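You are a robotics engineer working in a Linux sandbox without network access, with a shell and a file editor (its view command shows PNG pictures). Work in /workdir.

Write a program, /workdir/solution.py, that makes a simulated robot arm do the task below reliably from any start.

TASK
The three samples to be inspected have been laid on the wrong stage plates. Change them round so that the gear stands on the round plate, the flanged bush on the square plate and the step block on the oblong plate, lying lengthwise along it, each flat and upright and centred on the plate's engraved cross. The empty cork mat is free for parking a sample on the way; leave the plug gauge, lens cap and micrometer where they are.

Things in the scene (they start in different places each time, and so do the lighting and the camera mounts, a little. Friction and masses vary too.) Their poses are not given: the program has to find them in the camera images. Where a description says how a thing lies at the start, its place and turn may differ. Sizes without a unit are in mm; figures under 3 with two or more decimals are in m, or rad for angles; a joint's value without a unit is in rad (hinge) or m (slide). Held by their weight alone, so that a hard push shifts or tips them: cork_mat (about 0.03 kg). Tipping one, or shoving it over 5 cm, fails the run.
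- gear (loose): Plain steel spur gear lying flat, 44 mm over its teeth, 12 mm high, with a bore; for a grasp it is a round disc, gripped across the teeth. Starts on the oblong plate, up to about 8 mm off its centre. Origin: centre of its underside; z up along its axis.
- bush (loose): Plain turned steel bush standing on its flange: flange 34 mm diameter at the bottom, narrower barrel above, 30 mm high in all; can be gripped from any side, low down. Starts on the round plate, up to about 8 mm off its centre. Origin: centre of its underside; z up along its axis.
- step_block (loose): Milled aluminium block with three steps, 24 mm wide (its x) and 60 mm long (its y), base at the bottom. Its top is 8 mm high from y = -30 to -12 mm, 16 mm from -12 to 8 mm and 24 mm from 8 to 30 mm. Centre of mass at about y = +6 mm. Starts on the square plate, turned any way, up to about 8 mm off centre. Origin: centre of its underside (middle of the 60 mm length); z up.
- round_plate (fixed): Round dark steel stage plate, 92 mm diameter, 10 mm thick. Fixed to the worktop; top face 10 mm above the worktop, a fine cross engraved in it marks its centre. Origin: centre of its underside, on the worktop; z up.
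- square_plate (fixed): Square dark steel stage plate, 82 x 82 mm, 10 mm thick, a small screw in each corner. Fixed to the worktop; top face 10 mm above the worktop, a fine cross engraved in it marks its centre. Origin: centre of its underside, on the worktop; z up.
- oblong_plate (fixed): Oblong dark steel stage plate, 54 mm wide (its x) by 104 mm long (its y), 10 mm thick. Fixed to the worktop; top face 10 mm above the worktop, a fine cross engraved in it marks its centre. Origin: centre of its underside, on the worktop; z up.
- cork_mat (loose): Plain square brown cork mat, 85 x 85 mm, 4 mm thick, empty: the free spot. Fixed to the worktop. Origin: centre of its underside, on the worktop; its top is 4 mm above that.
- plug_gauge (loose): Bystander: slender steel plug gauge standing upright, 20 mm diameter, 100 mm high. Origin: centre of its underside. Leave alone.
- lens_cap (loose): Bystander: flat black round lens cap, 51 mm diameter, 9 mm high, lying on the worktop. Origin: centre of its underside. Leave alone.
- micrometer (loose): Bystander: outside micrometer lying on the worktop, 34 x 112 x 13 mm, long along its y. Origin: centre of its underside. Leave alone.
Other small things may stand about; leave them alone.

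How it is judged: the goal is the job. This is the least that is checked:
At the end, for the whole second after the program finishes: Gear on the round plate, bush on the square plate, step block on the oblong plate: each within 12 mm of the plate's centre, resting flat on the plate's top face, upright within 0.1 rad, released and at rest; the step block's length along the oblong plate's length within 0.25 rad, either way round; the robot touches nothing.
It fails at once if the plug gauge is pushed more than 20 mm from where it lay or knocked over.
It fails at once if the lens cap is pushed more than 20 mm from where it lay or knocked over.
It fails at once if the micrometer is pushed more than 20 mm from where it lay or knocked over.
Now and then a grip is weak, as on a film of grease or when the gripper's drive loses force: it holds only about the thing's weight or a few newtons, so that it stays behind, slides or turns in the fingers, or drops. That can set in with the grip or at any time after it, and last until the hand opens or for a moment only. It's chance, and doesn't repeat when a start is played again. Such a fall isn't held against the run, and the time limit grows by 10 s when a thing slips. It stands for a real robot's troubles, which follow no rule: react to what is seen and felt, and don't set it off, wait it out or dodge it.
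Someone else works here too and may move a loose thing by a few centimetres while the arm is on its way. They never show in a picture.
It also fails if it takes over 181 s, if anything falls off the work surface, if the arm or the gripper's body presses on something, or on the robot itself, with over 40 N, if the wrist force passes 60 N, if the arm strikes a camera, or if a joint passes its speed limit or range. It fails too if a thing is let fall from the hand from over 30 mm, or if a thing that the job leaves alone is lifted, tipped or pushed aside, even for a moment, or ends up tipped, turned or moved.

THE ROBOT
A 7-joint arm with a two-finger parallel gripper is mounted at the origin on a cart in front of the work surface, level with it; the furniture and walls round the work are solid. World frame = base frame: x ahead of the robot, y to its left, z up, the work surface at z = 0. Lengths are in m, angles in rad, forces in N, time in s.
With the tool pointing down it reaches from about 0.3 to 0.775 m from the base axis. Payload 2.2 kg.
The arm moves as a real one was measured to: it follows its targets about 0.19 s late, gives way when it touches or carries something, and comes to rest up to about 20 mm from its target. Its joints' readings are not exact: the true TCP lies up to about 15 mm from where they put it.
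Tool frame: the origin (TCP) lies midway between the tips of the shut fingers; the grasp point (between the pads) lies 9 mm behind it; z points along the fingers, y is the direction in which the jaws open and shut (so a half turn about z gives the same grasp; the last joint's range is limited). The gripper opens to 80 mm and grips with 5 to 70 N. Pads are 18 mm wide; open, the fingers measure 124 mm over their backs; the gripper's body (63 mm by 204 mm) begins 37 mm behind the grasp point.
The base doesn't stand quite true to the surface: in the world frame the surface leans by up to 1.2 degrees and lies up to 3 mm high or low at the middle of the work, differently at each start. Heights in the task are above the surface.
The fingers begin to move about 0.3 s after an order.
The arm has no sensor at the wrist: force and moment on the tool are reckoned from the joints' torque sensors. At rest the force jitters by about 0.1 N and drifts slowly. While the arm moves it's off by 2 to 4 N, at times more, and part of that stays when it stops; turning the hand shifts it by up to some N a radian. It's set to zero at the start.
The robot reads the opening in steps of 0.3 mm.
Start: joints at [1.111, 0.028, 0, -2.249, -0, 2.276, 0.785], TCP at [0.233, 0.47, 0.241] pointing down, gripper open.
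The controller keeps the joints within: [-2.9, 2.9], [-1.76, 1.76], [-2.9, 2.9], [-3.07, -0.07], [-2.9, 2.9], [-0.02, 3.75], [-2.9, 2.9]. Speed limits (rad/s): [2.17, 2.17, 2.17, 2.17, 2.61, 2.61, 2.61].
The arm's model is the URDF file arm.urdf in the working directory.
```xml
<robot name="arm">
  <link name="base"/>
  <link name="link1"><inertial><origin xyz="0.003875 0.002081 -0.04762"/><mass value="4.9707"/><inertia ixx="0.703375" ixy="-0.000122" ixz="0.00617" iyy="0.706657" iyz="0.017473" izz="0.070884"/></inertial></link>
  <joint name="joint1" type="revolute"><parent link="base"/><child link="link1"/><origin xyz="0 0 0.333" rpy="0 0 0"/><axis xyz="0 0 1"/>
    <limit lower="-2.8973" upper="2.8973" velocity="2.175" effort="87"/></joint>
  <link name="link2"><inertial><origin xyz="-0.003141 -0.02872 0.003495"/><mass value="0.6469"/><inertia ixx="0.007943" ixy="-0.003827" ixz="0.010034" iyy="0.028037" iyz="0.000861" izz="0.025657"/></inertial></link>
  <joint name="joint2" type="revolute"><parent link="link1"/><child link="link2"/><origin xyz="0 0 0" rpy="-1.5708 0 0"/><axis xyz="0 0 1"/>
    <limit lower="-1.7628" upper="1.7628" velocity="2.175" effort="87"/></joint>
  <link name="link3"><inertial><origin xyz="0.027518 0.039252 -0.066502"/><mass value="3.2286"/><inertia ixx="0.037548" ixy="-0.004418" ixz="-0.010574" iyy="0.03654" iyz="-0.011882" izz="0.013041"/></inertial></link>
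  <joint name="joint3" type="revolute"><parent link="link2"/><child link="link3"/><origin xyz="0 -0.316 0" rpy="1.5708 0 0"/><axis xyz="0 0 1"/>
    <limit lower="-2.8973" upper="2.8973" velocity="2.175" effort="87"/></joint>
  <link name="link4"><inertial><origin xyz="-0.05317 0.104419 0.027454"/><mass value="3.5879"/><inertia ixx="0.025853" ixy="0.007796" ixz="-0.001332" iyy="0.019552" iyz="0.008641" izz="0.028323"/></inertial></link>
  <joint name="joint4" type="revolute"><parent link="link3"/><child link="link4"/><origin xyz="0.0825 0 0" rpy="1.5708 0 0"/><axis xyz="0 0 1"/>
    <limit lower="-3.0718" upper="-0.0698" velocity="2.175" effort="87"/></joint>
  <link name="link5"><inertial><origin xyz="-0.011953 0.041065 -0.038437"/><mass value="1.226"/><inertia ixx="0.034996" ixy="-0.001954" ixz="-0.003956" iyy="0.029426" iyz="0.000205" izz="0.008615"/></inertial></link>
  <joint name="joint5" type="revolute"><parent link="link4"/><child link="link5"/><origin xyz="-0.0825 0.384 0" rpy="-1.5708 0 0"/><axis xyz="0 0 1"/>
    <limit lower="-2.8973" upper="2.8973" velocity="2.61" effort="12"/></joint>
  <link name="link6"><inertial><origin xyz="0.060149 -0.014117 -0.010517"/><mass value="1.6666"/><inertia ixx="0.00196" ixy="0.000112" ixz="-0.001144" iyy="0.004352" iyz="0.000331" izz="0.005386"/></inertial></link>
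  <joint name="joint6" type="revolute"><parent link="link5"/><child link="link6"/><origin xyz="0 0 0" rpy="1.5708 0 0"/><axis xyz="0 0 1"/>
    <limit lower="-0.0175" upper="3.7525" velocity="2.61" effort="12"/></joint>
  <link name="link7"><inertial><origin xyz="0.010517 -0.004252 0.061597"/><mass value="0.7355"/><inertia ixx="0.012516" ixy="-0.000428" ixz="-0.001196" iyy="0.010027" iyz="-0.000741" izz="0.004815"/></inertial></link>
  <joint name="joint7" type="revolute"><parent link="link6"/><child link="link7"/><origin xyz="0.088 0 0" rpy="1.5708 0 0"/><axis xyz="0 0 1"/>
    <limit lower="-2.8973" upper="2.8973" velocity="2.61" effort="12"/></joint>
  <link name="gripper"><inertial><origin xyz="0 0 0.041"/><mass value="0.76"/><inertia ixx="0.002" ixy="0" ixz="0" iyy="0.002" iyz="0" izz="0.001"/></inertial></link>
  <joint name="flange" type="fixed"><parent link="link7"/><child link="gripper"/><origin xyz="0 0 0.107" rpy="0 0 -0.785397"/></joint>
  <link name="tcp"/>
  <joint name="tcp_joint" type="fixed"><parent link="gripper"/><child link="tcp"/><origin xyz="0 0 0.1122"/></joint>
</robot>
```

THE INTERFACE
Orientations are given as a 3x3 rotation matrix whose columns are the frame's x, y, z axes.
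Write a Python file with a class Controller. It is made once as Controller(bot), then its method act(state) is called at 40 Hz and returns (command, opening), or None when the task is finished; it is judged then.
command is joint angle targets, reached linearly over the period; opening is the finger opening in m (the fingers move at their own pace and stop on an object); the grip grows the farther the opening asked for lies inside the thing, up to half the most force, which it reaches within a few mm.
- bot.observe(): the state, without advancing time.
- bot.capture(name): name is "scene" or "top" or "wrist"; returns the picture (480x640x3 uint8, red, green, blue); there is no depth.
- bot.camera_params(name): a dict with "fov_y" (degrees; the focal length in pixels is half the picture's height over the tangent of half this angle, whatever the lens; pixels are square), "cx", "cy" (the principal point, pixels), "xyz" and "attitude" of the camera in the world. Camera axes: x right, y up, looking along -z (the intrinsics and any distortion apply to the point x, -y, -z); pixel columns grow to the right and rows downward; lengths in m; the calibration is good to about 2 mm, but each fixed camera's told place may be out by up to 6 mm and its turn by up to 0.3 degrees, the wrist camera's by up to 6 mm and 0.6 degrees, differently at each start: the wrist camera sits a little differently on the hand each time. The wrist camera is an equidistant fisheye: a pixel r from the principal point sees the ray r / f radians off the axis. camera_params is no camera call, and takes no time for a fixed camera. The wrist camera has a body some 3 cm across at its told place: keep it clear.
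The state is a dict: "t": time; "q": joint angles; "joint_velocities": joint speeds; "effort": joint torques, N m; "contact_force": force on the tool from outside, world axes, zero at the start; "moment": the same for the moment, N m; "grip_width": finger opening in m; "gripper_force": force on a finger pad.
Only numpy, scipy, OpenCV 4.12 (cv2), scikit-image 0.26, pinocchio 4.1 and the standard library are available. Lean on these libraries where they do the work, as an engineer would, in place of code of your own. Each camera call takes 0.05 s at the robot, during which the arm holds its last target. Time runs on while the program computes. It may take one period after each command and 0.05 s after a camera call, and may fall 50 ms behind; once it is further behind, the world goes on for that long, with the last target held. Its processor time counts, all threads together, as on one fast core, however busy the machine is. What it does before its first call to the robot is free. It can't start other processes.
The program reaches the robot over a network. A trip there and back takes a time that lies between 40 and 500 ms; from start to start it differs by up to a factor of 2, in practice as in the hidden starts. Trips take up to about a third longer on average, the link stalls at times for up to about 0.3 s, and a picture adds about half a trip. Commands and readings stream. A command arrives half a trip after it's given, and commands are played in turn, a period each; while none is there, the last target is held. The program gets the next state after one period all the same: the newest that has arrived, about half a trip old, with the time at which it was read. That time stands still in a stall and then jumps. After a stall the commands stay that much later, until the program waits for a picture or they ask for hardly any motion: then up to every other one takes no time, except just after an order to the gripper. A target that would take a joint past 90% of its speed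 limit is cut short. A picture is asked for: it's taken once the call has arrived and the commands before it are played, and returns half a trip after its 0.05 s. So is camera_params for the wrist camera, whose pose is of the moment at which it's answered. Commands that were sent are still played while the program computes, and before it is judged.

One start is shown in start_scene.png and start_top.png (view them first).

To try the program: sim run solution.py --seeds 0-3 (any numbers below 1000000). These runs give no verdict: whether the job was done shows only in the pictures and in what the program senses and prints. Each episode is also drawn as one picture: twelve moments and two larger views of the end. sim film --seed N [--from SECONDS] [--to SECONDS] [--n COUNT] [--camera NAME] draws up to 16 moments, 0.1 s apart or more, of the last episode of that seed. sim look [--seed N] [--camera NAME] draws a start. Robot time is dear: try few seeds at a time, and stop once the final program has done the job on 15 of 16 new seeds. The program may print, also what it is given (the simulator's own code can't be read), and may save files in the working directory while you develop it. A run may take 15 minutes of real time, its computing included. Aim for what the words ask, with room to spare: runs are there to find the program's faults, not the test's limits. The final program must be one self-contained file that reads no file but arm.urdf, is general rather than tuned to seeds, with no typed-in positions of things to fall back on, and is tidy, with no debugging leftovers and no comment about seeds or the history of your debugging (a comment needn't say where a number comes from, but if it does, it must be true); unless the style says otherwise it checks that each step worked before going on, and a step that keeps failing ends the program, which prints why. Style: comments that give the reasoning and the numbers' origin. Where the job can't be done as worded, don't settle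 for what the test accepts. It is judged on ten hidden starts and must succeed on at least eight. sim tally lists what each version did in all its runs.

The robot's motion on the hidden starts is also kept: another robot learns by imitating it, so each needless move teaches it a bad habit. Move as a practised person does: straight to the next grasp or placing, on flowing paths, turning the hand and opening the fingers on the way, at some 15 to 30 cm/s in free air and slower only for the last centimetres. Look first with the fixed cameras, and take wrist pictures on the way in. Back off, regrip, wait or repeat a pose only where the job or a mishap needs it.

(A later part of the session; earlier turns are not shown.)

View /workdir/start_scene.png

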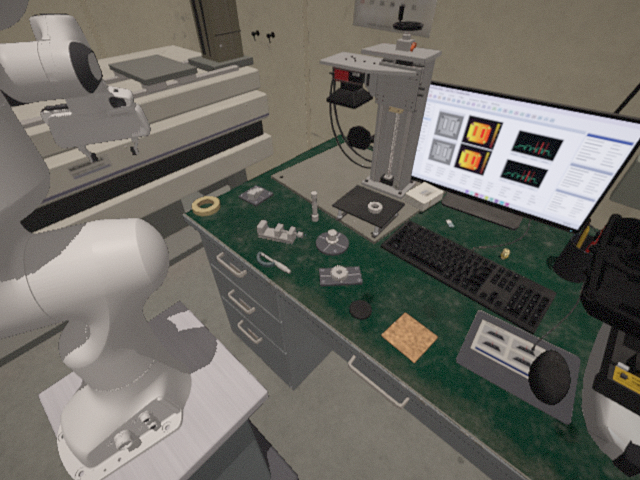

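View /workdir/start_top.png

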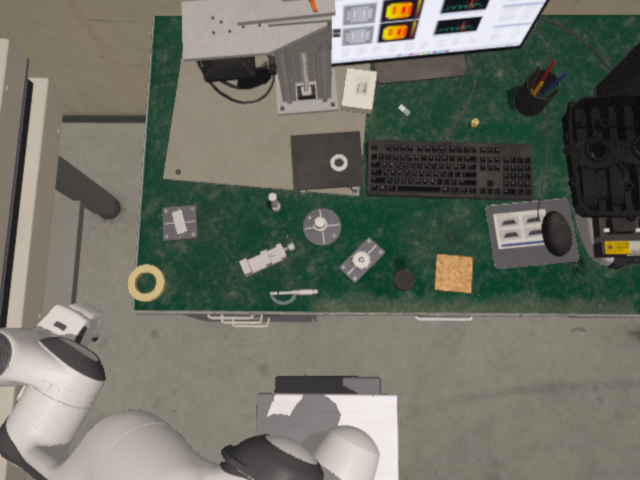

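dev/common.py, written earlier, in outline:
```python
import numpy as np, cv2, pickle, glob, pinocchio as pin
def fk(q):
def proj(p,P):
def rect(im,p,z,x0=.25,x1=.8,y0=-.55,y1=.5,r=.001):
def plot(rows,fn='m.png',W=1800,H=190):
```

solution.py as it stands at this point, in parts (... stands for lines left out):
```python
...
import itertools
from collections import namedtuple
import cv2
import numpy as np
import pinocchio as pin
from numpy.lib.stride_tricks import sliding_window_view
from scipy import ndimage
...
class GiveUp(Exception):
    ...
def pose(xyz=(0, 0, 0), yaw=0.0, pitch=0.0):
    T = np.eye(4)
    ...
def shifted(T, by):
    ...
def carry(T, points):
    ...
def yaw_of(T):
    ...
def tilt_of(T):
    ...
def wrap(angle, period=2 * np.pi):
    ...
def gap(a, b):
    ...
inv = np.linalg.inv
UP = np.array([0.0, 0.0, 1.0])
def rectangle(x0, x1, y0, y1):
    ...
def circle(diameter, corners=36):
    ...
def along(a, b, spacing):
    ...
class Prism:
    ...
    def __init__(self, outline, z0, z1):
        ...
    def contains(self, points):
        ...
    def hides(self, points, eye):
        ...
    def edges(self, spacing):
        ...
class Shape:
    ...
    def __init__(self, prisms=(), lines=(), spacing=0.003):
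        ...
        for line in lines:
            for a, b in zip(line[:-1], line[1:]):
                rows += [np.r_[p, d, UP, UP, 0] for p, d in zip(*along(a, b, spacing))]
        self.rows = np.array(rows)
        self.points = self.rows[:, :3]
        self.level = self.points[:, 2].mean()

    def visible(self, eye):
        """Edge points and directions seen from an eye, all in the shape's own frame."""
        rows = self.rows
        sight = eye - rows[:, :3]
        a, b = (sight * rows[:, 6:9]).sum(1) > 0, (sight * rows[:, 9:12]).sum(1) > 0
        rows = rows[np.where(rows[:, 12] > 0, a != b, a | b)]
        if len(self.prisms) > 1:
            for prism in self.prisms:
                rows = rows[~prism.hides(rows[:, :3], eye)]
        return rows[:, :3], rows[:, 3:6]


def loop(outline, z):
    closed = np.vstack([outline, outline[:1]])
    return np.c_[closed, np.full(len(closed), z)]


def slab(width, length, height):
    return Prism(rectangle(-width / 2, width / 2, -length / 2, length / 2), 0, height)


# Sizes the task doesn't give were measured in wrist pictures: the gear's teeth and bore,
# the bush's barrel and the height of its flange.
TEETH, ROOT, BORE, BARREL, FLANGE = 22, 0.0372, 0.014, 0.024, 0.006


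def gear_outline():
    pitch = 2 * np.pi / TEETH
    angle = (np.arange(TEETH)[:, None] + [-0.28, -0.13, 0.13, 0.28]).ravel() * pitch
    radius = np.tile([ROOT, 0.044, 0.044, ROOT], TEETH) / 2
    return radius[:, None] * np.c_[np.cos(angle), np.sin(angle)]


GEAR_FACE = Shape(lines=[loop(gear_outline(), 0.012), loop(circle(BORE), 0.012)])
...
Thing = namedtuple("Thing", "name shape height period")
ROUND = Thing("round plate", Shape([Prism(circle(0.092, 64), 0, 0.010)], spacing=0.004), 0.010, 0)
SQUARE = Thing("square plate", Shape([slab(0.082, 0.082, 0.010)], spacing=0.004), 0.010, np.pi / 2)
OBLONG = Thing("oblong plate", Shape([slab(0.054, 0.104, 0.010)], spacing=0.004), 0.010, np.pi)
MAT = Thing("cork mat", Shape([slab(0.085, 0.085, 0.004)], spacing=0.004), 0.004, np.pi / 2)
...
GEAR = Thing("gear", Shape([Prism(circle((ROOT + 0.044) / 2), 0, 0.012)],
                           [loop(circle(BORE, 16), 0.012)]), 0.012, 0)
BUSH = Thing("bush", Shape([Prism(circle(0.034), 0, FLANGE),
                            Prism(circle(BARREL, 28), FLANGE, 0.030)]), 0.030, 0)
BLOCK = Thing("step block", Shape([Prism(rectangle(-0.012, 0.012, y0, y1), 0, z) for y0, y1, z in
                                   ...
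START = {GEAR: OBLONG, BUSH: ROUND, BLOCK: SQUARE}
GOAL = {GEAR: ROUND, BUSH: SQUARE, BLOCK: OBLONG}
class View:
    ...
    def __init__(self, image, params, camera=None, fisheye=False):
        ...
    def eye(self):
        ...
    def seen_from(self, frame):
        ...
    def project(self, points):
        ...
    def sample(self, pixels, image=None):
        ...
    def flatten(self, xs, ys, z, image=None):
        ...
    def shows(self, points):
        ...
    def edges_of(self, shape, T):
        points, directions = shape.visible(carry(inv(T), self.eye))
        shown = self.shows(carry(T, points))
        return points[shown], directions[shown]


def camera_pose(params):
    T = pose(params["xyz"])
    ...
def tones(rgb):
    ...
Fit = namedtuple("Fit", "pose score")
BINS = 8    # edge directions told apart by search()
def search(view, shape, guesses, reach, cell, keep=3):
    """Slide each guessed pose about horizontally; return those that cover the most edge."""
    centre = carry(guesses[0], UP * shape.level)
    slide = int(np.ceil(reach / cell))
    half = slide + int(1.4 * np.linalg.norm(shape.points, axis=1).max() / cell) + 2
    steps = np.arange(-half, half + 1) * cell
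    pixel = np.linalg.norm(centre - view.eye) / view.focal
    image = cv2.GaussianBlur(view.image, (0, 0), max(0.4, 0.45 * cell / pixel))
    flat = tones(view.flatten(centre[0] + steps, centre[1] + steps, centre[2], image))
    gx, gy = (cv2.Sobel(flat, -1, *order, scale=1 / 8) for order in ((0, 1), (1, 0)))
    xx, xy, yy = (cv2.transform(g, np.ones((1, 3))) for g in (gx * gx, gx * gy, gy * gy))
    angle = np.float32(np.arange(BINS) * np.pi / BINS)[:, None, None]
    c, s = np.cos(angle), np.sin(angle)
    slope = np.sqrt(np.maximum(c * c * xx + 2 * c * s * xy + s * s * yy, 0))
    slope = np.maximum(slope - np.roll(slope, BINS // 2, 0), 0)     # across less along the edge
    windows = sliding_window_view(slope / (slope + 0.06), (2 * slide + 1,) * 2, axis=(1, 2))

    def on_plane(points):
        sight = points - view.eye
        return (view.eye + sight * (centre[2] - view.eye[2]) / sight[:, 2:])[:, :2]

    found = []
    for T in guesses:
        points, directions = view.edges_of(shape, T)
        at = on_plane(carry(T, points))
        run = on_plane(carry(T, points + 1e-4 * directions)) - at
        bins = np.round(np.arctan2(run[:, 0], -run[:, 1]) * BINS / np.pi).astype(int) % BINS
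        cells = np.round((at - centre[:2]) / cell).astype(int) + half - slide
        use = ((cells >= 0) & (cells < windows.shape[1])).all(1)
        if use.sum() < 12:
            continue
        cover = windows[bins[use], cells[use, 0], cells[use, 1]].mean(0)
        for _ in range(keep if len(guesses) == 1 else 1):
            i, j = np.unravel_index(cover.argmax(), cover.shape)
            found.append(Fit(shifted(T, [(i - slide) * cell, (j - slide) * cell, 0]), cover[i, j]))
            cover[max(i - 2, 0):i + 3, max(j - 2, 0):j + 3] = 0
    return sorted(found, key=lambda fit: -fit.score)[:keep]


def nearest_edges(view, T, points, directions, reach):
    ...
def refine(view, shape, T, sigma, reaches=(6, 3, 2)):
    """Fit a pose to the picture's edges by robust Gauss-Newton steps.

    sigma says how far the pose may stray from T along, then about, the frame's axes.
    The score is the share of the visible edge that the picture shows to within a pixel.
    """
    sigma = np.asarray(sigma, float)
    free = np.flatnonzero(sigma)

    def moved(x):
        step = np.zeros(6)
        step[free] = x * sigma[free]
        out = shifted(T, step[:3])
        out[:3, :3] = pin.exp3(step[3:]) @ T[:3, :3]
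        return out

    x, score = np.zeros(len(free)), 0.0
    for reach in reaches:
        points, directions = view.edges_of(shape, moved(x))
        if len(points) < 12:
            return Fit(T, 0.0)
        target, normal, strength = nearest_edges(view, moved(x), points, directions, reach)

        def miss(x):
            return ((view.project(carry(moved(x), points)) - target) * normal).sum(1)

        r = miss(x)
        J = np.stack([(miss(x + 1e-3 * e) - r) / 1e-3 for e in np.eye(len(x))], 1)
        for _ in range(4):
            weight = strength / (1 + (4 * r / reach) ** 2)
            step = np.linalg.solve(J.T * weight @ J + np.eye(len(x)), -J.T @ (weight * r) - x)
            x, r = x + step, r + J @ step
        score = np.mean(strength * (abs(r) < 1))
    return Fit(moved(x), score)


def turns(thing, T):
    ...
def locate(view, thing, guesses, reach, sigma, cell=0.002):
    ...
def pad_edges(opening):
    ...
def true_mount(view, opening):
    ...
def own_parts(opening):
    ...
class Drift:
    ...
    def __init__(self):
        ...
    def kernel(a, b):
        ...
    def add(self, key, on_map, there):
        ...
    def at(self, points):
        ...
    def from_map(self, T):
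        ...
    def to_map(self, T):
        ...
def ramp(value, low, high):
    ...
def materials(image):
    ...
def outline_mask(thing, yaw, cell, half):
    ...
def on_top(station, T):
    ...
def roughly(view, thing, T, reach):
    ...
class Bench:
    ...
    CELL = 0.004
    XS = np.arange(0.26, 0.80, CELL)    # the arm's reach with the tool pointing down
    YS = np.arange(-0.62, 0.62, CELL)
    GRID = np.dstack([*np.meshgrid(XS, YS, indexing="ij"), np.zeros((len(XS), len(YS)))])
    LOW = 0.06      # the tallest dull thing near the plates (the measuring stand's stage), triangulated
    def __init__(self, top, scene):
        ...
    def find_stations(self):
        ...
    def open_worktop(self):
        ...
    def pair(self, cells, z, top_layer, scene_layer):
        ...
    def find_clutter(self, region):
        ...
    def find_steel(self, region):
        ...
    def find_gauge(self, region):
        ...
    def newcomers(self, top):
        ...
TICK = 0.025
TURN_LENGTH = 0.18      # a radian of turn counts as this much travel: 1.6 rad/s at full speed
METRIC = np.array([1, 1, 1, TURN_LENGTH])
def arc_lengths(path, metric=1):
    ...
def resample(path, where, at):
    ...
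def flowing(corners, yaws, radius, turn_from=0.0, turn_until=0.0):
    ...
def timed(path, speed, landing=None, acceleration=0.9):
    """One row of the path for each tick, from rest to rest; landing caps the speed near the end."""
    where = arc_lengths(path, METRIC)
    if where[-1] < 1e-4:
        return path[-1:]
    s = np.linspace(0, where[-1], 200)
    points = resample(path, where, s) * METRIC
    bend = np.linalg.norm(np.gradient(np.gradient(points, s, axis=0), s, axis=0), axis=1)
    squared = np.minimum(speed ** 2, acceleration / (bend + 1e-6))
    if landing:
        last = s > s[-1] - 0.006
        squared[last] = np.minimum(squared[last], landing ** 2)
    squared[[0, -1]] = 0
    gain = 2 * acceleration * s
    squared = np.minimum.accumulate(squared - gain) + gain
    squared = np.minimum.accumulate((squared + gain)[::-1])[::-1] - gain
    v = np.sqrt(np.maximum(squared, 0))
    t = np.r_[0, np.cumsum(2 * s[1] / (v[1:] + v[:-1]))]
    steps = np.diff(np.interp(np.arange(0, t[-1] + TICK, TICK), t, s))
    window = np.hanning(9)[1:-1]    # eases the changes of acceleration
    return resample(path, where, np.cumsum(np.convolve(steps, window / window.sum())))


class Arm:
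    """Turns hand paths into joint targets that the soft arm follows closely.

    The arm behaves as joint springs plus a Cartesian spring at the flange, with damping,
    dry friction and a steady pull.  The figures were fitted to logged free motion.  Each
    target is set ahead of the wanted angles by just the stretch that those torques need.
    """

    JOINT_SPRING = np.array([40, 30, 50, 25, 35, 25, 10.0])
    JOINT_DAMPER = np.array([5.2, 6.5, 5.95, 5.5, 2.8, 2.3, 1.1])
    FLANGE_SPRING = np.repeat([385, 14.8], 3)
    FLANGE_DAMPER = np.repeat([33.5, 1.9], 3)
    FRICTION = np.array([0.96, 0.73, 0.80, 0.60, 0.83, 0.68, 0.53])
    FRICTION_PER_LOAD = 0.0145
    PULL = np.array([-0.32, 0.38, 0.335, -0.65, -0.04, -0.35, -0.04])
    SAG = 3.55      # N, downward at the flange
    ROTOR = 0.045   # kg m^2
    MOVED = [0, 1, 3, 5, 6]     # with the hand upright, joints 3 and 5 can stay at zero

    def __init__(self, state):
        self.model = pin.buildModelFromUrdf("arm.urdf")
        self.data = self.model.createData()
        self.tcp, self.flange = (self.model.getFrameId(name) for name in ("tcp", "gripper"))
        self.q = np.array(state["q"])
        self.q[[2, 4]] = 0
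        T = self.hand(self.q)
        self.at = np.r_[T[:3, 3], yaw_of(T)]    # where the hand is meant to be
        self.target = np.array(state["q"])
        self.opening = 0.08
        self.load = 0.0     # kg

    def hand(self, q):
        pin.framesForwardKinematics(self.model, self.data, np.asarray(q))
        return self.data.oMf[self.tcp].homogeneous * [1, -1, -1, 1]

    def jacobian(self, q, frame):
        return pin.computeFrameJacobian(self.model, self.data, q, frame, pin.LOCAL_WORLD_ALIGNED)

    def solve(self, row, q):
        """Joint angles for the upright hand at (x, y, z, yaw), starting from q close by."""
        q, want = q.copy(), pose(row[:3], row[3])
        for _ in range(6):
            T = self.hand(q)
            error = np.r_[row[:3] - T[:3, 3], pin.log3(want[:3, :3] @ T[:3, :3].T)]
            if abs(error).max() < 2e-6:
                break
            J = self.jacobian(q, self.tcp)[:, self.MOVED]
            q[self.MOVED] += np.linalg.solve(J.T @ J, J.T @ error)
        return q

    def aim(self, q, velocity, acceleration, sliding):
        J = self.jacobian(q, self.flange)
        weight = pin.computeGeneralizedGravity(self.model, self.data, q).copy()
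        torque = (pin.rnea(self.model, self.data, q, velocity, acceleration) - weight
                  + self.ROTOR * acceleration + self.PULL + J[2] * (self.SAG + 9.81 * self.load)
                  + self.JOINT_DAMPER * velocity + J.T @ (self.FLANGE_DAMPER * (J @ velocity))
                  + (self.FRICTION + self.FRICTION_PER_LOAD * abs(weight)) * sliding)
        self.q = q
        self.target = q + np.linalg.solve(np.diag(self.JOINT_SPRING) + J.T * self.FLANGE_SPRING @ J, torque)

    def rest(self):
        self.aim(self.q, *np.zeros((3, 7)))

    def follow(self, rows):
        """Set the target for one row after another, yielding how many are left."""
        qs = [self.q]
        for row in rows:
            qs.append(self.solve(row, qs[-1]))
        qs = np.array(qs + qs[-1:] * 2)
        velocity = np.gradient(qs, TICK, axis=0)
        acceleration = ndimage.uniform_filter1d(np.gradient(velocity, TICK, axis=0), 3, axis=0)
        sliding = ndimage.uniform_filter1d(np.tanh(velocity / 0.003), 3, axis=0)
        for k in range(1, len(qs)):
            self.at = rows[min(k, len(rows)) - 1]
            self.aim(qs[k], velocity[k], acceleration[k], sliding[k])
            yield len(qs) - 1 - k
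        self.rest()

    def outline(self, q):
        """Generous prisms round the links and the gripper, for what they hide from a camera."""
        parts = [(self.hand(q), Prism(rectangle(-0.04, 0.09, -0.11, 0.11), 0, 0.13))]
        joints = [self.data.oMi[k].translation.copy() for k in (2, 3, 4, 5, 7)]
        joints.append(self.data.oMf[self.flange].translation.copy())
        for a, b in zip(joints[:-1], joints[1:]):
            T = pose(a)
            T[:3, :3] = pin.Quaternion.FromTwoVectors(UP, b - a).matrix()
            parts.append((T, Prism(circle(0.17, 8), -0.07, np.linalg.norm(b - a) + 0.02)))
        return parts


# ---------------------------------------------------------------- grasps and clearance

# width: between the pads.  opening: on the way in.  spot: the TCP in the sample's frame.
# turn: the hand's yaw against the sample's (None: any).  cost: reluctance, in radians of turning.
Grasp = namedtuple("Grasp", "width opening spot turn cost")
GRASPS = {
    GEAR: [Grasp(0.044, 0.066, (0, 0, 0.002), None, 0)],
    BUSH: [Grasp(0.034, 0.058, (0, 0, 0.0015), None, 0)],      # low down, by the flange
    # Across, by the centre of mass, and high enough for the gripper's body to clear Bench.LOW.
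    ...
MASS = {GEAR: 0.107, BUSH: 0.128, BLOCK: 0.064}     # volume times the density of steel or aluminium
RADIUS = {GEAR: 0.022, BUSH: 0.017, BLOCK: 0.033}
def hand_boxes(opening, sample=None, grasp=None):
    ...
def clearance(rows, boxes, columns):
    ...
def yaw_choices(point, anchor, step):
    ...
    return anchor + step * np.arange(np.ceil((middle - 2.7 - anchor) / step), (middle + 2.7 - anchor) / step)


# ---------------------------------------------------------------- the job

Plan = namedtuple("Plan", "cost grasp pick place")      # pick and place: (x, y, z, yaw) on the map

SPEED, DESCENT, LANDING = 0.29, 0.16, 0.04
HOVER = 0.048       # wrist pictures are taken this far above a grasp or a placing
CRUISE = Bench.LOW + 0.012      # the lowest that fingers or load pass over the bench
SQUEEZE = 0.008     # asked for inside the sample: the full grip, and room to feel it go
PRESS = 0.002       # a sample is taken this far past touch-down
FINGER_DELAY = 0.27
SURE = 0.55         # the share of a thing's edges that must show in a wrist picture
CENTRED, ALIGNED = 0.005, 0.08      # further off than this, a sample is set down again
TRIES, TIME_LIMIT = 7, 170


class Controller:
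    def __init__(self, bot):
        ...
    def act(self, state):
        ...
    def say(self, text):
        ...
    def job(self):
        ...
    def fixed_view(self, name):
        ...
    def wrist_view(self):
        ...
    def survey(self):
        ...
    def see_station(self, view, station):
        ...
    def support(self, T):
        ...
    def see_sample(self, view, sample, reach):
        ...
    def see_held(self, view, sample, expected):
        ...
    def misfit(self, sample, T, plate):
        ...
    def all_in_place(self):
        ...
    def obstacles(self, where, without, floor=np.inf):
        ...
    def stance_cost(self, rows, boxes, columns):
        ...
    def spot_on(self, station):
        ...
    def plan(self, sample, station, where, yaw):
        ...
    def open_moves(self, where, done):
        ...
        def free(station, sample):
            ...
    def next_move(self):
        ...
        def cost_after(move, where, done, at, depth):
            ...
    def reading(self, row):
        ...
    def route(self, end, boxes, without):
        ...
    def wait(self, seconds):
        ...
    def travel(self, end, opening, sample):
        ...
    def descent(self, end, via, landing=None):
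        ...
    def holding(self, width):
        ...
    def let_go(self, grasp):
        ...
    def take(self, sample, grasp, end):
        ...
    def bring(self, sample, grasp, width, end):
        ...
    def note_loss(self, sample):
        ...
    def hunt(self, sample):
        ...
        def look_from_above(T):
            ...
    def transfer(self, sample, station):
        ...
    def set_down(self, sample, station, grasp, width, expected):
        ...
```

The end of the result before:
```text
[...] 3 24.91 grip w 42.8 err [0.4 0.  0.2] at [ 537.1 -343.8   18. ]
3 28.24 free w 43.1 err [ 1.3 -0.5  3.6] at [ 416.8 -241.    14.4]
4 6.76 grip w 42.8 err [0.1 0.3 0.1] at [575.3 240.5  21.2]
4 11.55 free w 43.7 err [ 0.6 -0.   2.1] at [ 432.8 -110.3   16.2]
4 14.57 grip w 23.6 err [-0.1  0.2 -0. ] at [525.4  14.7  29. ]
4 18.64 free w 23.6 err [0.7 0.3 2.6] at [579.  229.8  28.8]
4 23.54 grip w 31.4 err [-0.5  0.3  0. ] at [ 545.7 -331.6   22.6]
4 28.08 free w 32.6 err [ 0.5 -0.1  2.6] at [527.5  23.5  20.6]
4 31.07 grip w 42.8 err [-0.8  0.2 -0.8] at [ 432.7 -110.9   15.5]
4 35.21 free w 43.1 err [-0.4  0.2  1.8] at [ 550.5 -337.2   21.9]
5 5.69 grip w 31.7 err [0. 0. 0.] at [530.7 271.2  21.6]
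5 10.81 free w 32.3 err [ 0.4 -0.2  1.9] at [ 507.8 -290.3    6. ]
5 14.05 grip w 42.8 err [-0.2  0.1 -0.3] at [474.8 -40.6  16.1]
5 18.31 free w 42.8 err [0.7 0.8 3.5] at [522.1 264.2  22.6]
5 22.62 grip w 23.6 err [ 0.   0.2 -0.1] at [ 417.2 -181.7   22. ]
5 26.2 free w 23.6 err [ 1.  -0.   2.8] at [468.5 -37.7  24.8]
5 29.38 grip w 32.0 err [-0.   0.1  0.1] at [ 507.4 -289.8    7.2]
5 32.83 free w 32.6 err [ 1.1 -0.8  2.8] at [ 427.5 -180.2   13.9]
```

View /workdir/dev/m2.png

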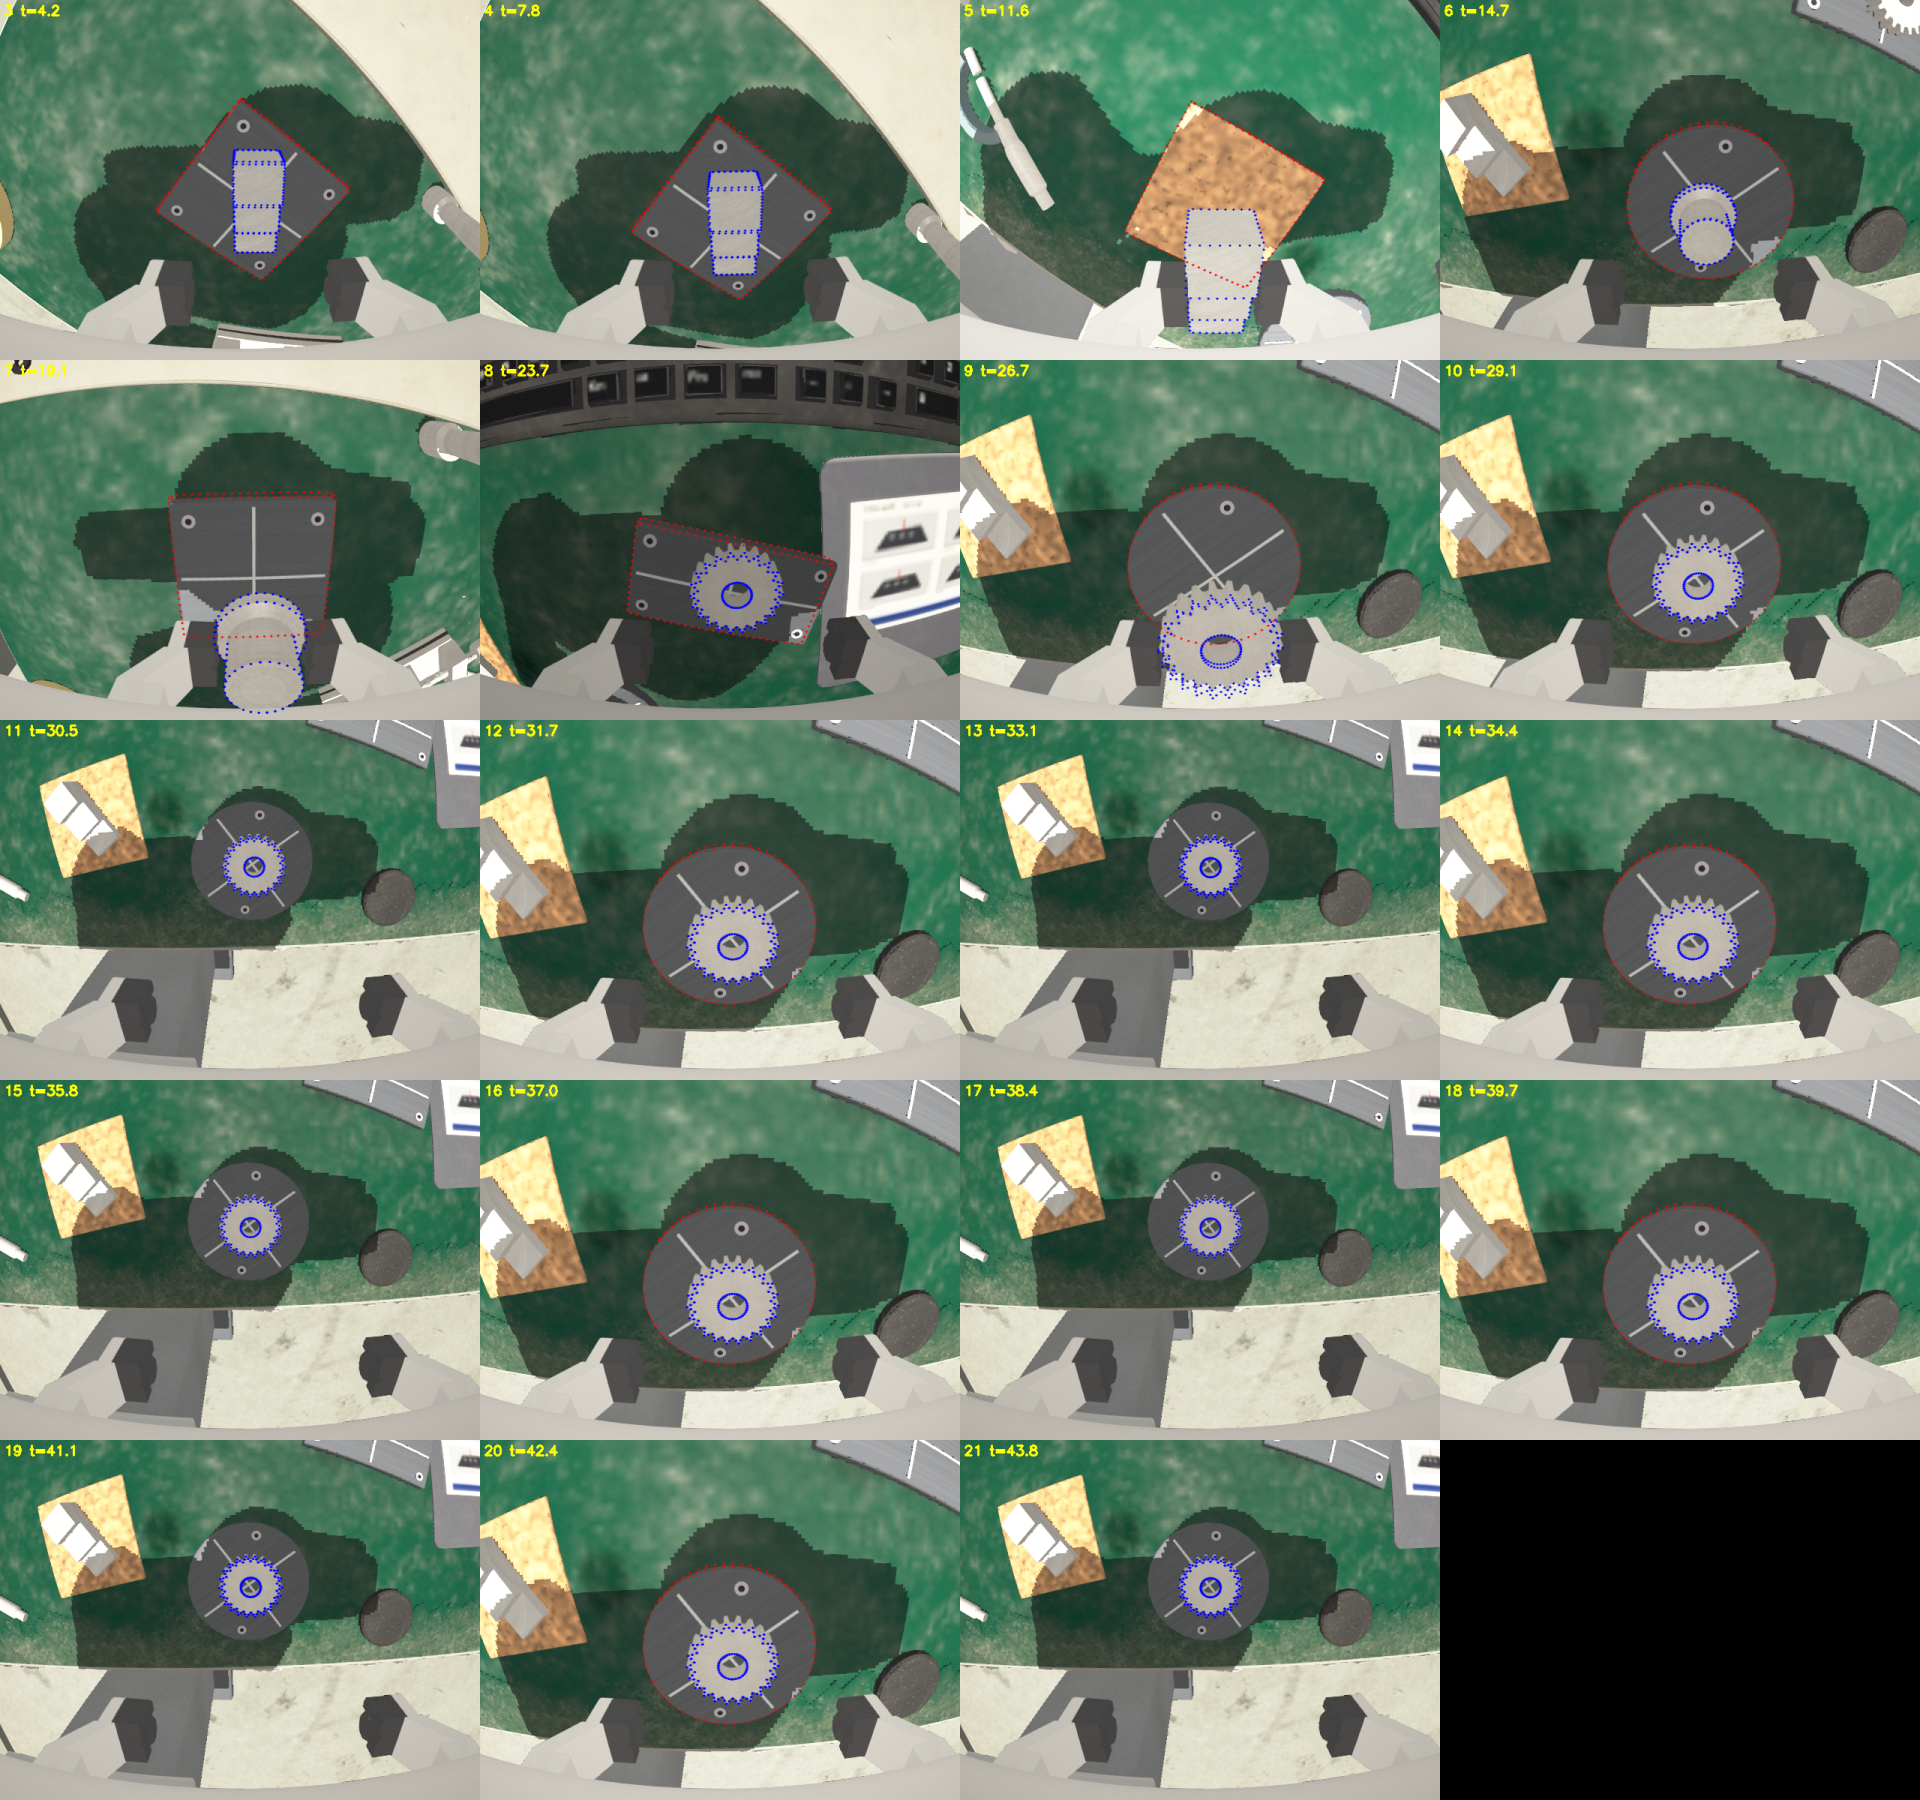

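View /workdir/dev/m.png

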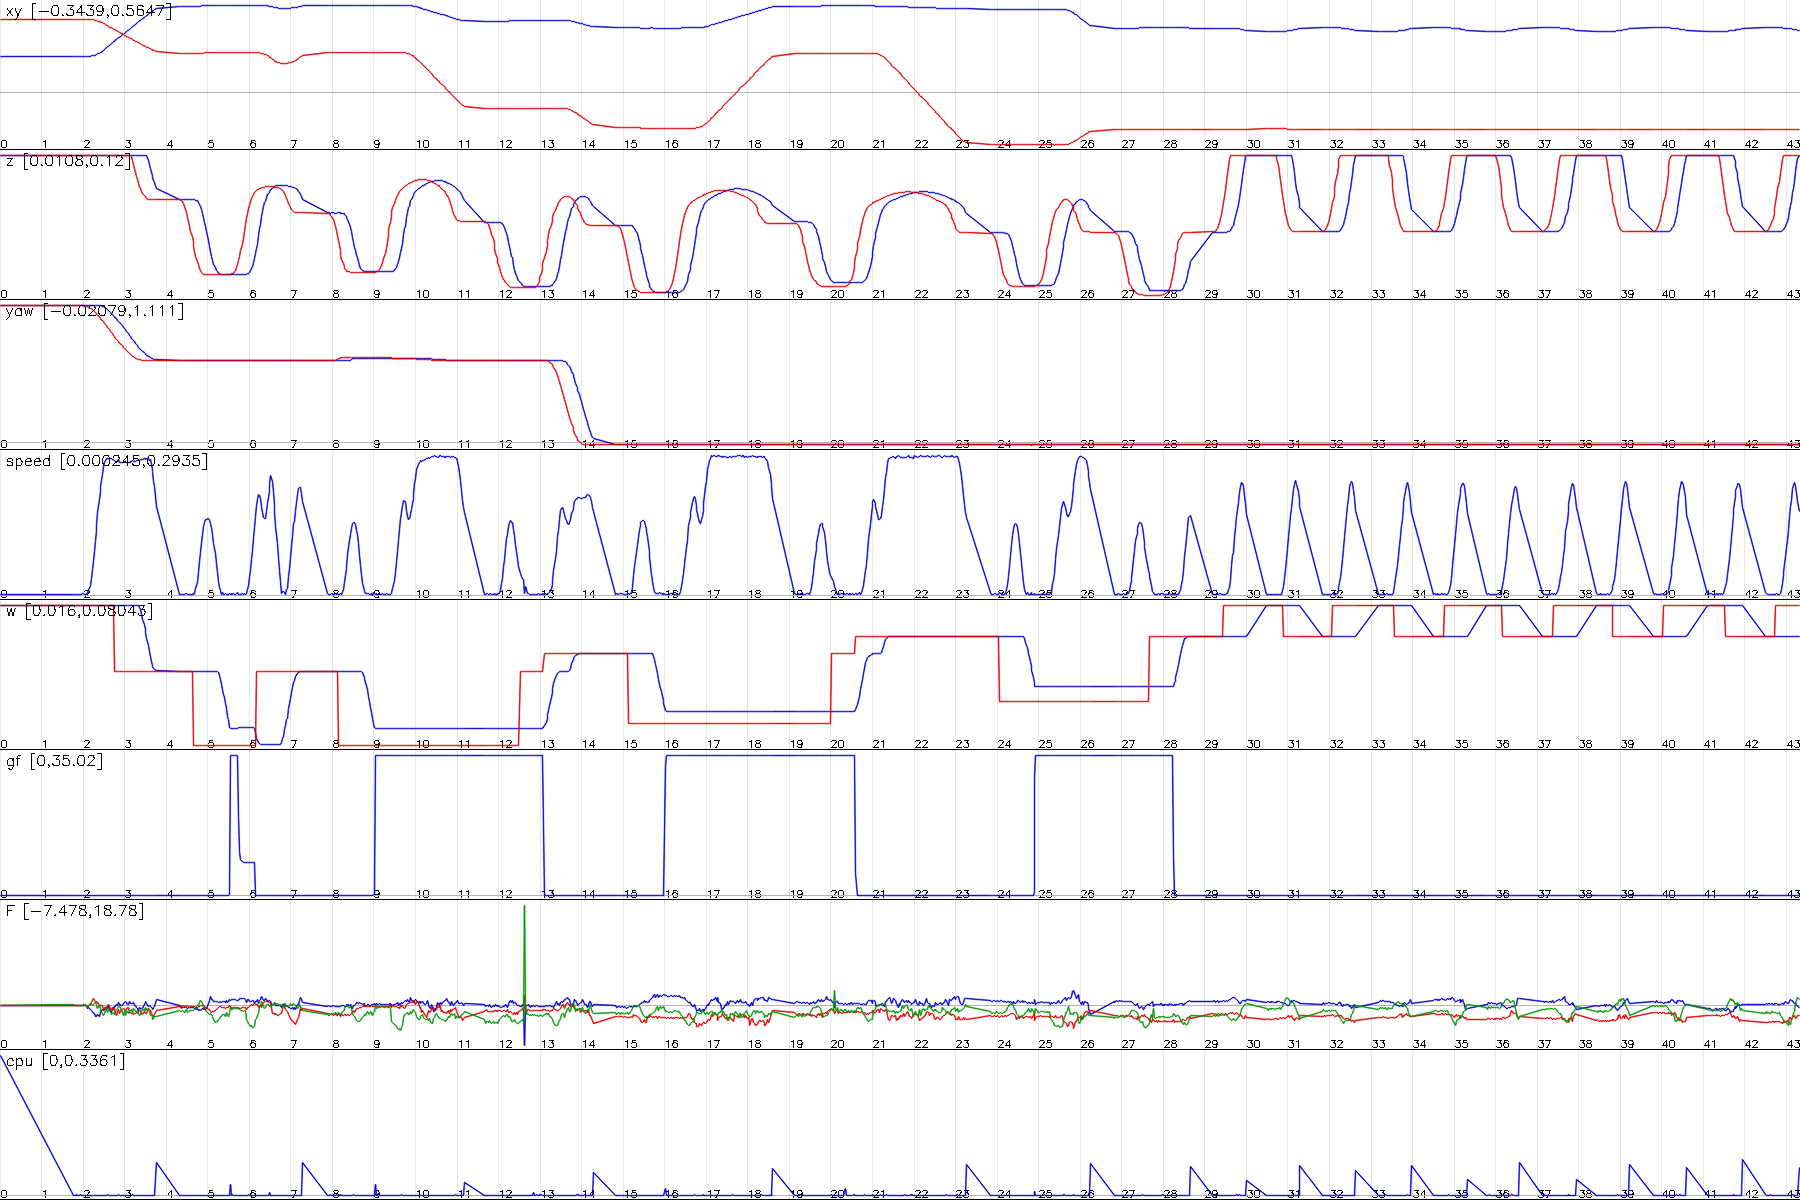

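```bash
cd /workdir/dev; python - <<'E'
from common import *
ims=[]
for s in (2,4,5):
    d=pickle.load(open(f'run{s}.pkl','rb'))
    for P in d['pics'][3:]:
        if P['n']!='wrist':ims.append(rect(P['im'],d[P['n']],.01,.33,.68,-.45,.45,.001))
montage(ims,2,'m.png')
E
```

View /workdir/dev/m.png

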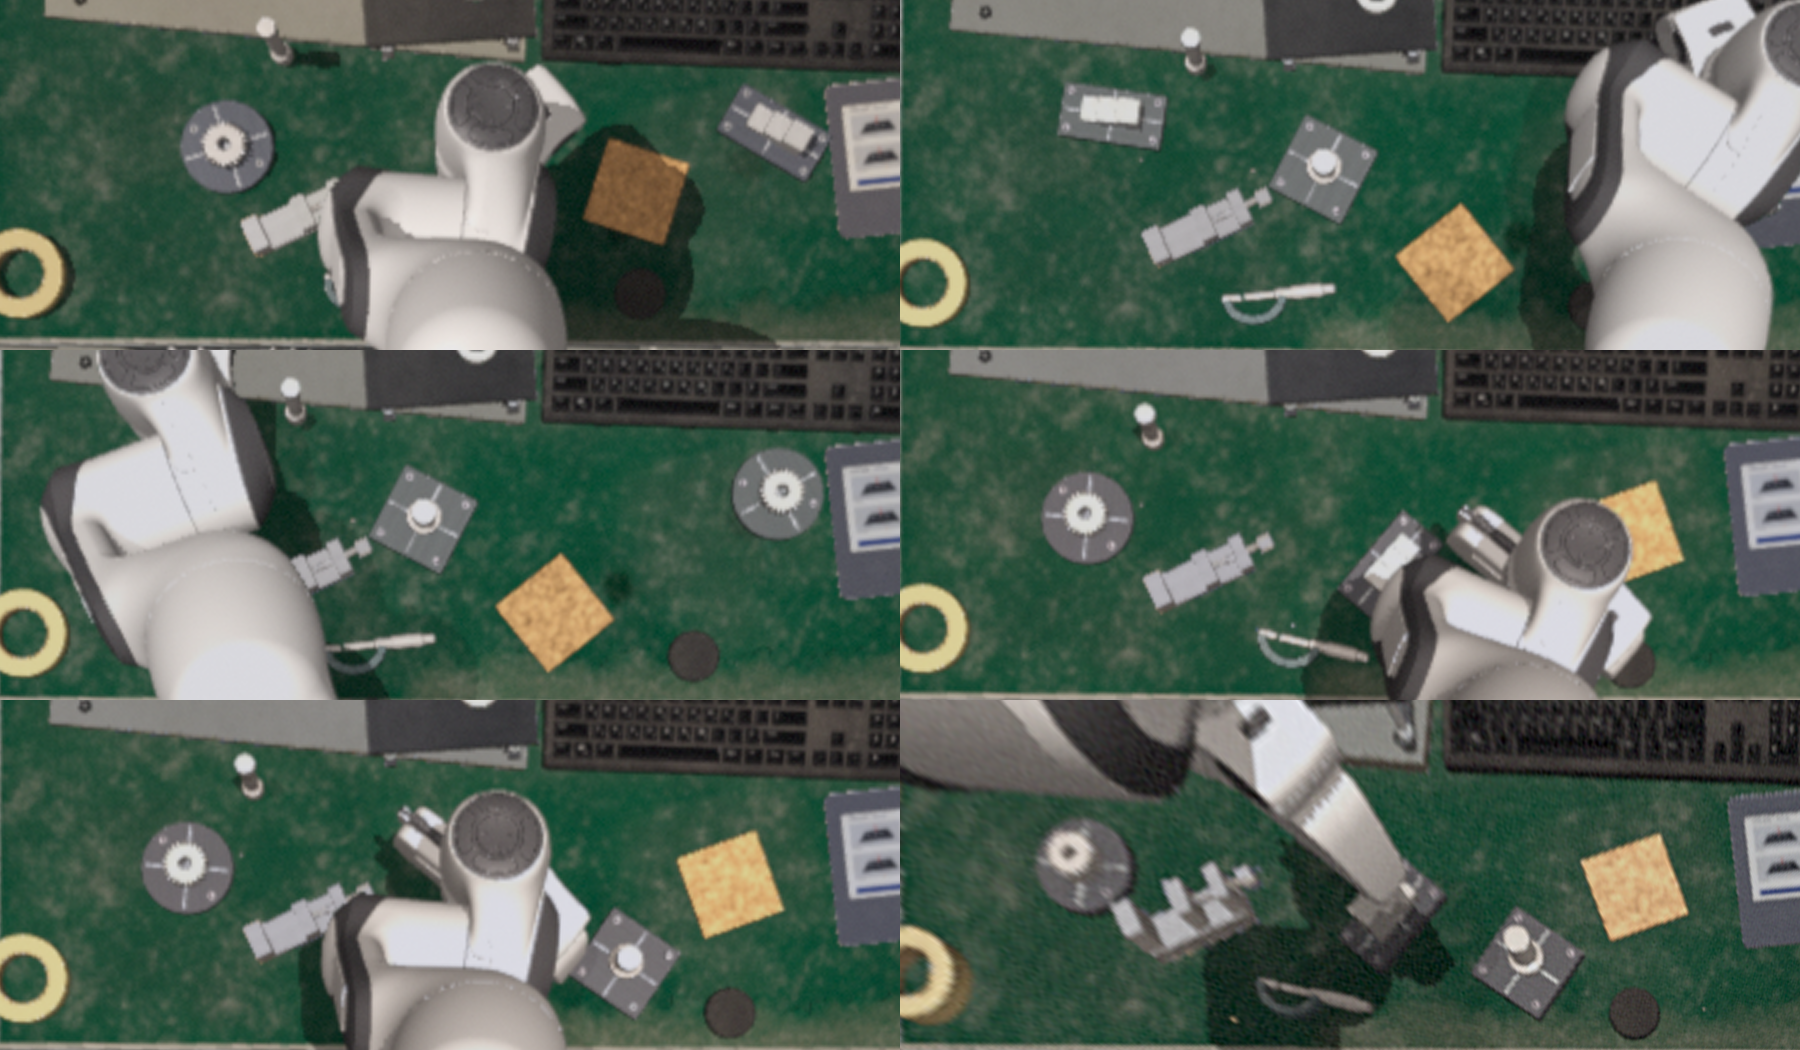

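```bash
cd /workdir; python - <<'E'
s=open('solution.py').read()
def rep(a,b,n=1):
    global s
    assert s.count(a)>=1,a
    s=s.replace(a,b)
a=s.index("    def visible(self, eye):");b=s.index("def loop(")
s=s[:a]+'''    def visible(self, eye):
        """Edge points seen from an eye, their directions, and whether each is on the outline."""
        rows = self.rows
        sight = eye - rows[:, :3]
        a, b = (sight * rows[:, 6:9]).sum(1) > 0, (sight * rows[:, 9:12]).sum(1) > 0
        seen, outline = np.where(rows[:, 12] > 0, a != b, a | b), a != b
        if len(self.prisms) > 1:
            for prism in self.prisms:
                seen[seen] = ~prism.hides(rows[seen, :3], eye)
                outline[seen] &= ~prism.hides(rows[seen, :3], rows[seen, :3] - sight[seen])
        return rows[seen, :3], rows[seen, 3:6], outline[seen] | (not self.prisms)


'''+s[b:]
a=s.index("def gear_outline");b=s.index("# period:")
s=s[:a]+'''class Teeth(Shape):
    """The gear in detail.  It isn't convex, so sight lines are tested step by step."""

    ANGLES = (np.arange(TEETH)[:, None] + [-0.28, -0.13, 0.13, 0.28]).ravel() * 2 * np.pi / TEETH
    RADII = np.tile([ROOT, 0.044, 0.044, ROOT], TEETH) / 2

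    def __init__(self):
        rim = self.RADII[:, None] * np.c_[np.cos(self.ANGLES), np.sin(self.ANGLES)]
        super().__init__(lines=[loop(outline, z) for outline in (rim, circle(BORE, 20)) for z in (0, 0.012)])

    def visible(self, eye):
        sight = eye - self.points
        levels = np.linspace(0.001, 0.011, 6)[:, None]
        x, y, _ = (self.points + sight * ((levels - self.points[:, 2]) / sight[:, 2])[..., None]).transpose(2, 0, 1)
        radius, rim = np.hypot(x, y), np.interp(np.arctan2(y, x), self.ANGLES, self.RADII, period=2 * np.pi)
        outline = ~((radius > BORE / 2 + 1e-4) & (radius < rim - 1e-4)).any(0)
        seen = outline | (self.points[:, 2] > 0)
        return self.points[seen], self.rows[seen, 3:6], outline[seen]


GEAR_TEETH = Teeth()

'''+s[b:]
rep("GEAR_FACE","GEAR_TEETH")
rep('''        points, directions = shape.visible(carry(inv(T), self.eye))
        shown = self.shows(carry(T, points))
        return points[shown], directions[shown]''','''        """A shape's edges in view: points, directions, and how much each one counts.

        In even light the edges between a thing's own faces vanish, so they count for little.
        """
        points, directions, outline = shape.visible(carry(inv(T), self.eye))
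        shown = self.shows(carry(T, points))
        return points[shown], directions[shown], np.where(outline[shown], 1, 0.25).astype(np.float32)''')
rep("points, directions = view.edges_of(shape, T)","points, directions, worth = view.edges_of(shape, T)")
rep("cover = windows[bins[use], cells[use, 0], cells[use, 1]].mean(0)","cover = np.tensordot(worth[use] / worth.sum(), windows[bins[use], cells[use, 0], cells[use, 1]], 1)")
rep("points, directions = view.edges_of(shape, moved(x))","points, directions, worth = view.edges_of(shape, moved(x))")
rep("weight = strength / (1","weight = worth * strength / (1")
rep("score = np.mean(strength * (abs(r) < 1))","score = np.average(strength * (abs(r) < 1), weights=worth)")
rep('''    BUSH: [Grasp(0.034, 0.058, (0, 0, 0.0015), None, 0)],      # low down, by the flange''','''    BUSH: [Grasp(0.032, 0.058, (0, 0, 0.0015), None, 0)],      # low down; the width is as the fingers read it''')
rep("PRESS = 0.002 ","PRESS = 0.001 ")
rep("0.29, 0.16, 0.04","0.29, 0.16, 0.03")
rep("Prism(circle(0.17, 8), -0.07,","Prism(circle(0.23 if b is joints[3] else 0.17, 8), -0.07,")
rep('''        for a, b in zip(joints[:-1], joints[1:]):
            T = pose(a)''','''        for a, b in zip(joints[:-1], joints[1:]):   # the forearm bulges to one side
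            T = pose(a)''')
open('solution.py','w').write(s)
E
cd dev; cat > off.py <<'E'
from common import *
import sys,os,time
os.chdir('/workdir');exec(open('solution.py').read());os.chdir('dev')
FL=np.diag([1,-1,-1,1.]);TH={t.name:t for t in [ROUND,SQUARE,OBLONG,MAT,GEAR,BUSH,BLOCK]}
R={}
for f in sorted(glob.glob('run*.pkl')):
    d=pickle.load(open(f,'rb'))
    for k,P in enumerate(d['pics']):
        if k<3 or P['n']!='wrist':continue
        nx=d['pics'][k+1]['nfit'] if k+1<len(d['pics']) else 999;seen=set()
        fits=d['fits'][P['nfit']:nx];held=None
        for n,T,sc,cam,ng in fits:
            if n in seen or sc<.45:continue
            seen.add(n);th=TH[n];v=View(P['im'],d['lens'],cam,True);hand=cam@inv(d['mount']);v.blockers=[(hand,p) for p in own_parts(P['st']['grip_width'])]
            inhand=np.linalg.norm(T[:3,3])<.1
            if inhand:held=(th,T)
            elif held:v.blockers+=[(hand@held[1],p) for p in held[0].shape.prisms]
            t=time.process_time()
            sig=[.02,.02,.006,0,0,.2 if th.period or th is GEAR else 0]
            g=locate(v,th,[T] if inhand else turns(th,T),.006 if inhand else .05,sig);t=time.process_time()-t
            key=(n,'hand' if inhand else '');R.setdefault(key,[]).append((g.score,gap(g.pose,T)*1000,abs(wrap(yaw_of(T)-yaw_of(g.pose))) if th is BLOCK else 0,t))
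            if th in GOAL and not inhand:
                for o in GOAL:
                    if o is not th:R.setdefault((o.name,'WRONG',n),[]).append((locate(v,o,turns(o,T),.04,[.02,.02,.006,0,0,0 if o is BUSH else .2]).score,))
            if th not in GOAL and held:
                for o in GOAL:R.setdefault((o.name,'EMPTY'),[]).append((locate(v,o,turns(o,on_top(th,T)),.05,[.02,.02,.006,0,0,0 if o is BUSH else .2]).score,))
for k in sorted(R):a=np.array(R[k]);print(k,len(a),a.min(0).round(2),np.median(a,0).round(2),a.max(0).round(2))
# fixed cameras
R={};rng=np.random.default_rng(0)
for f in sorted(glob.glob('s0_*.pkl'))[:15]:
    d=pickle.load(open(f,'rb'));top=View(d['top'],d['top_p']);sc=View(d['scene'],d['scene_p']);b=Bench(top,sc)
    for s,p in START.items():
        T=roughly(top,s,on_top(p,pose(b.stations[p][:3,3])),.016).pose
        for n,v,X in(('top',top,T),('scene',sc,b.scene_drift.from_map(T))):
            g=roughly(v,s,X,.01);R.setdefault((n,s.name,'ok'),[]).append((g.score,gap(g.pose,X)*1000,abs(wrap(yaw_of(X)-yaw_of(g.pose),np.pi))))
            for _ in range(3):
                a=rng.uniform(0,7);Y=shifted(X,rng.uniform(.012,.035)*np.array([np.cos(a),np.sin(a),0]));g=roughly(v,s,Y,.01)
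                R.setdefault((n,s.name,'off'),[]).append((g.score*(gap(g.pose,Y)<.0075)*(abs(wrap(yaw_of(X)-yaw_of(g.pose),np.pi))<.12),))
for k in sorted(R):a=np.array(R[k]);print(k,len(a),a.min(0).round(2),np.median(a,0).round(2),a.max(0).round(2))
E
OMP_NUM_THREADS=1 python off.py
```

```text
('bush', '') 11 [0.78 0.01 0.   0.01] [0.93 0.11 0.   0.01] [1.   0.3  0.   0.01]
('bush', 'EMPTY') 19 [0.] [0.26] [0.63]
('bush', 'WRONG', 'gear') 19 [0.21] [0.29] [0.4]
('bush', 'WRONG', 'step block') 8 [0.2] [0.24] [0.38]
('bush', 'hand') 8 [0.67 0.08 0.   0.01] [0.95 0.18 0.   0.01] [0.99 0.41 0.   0.02]
('cork mat', '') 9 [0.9  0.05 0.   0.01] [0.95 0.13 0.   0.01] [0.99 0.4  0.   0.02]
('gear', '') 19 [0.77 0.1  0.   0.01] [0.87 0.62 0.   0.01] [1.   0.86 0.   0.03]
('gear', 'EMPTY') 19 [0.16] [0.28] [0.64]
('gear', 'WRONG', 'bush') 11 [0.17] [0.24] [0.38]
('gear', 'WRONG', 'step block') 8 [0.2] [0.24] [0.42]
('gear', 'hand') 6 [0.78 0.05 0.   0.01] [0.92 0.09 0.   0.01] [0.98 0.28 0.   0.04]
('oblong plate', '') 11 [0.76 0.03 0.   0.02] [0.97 0.07 0.   0.02] [1.   0.15 0.   0.02]
('round plate', '') 17 [0.77 0.01 0.   0.01] [0.94 0.24 0.   0.01] [1.   0.4  0.   0.01]
('square plate', '') 14 [0.81 0.05 0.   0.01] [0.98 0.09 0.   0.01] [1.   2.1  0.   0.02]
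('step block', '') 8 [0.5  0.   0.   0.04] [0.93 0.07 0.   0.04] [ 0.98 26.73  0.03  0.05]
('step block', 'EMPTY') 19 [0.38] [0.53] [0.77]
('step block', 'WRONG', 'bush') 11 [0.32] [0.36] [0.54]
('step block', 'WRONG', 'gear') 19 [0.26] [0.33] [0.62]
('step block', 'hand') 5 [0.71 0.   0.   0.01] [0.91 0.07 0.   0.01] [0.98 2.03 0.   0.02]
('scene', 'bush', 'off') 45 [0.] [0.] [0.73]
('scene', 'bush', 'ok') 15 [0.83 0.18 0.  ] [0.93 1.42 0.  ] [0.97 4.57 0.  ]
('scene', 'gear', 'off') 45 [0.] [0.] [0.69]
('scene', 'gear', 'ok') 15 [0.62 0.05 0.  ] [0.81 1.7  0.  ] [0.94 3.25 0.  ]
('scene', 'step block', 'off') 45 [0.] [0.] [0.81]
('scene', 'step block', 'ok') 15 [0.71 0.82 0.  ] [0.82 1.94 0.02] [0.92 4.75 0.09]
('top', 'bush', 'off') 45 [0.] [0.] [0.69]
('top', 'bush', 'ok') 15 [0.88 0.   0.  ] [0.94 0.01 0.  ] [0.96 0.02 0.  ]
('top', 'gear', 'off') 45 [0.] [0.] [0.74]
('top', 'gear', 'ok') 15 [0.75 0.   0.  ] [0.92 0.05 0.  ] [0.98 0.95 0.  ]
('top', 'step block', 'off') 45 [0.] [0.] [0.79]
('top', 'step block', 'ok') 15 [0.8 0.  0. ] [0.89 0.08 0.  ] [1.   0.35 0.01]
```

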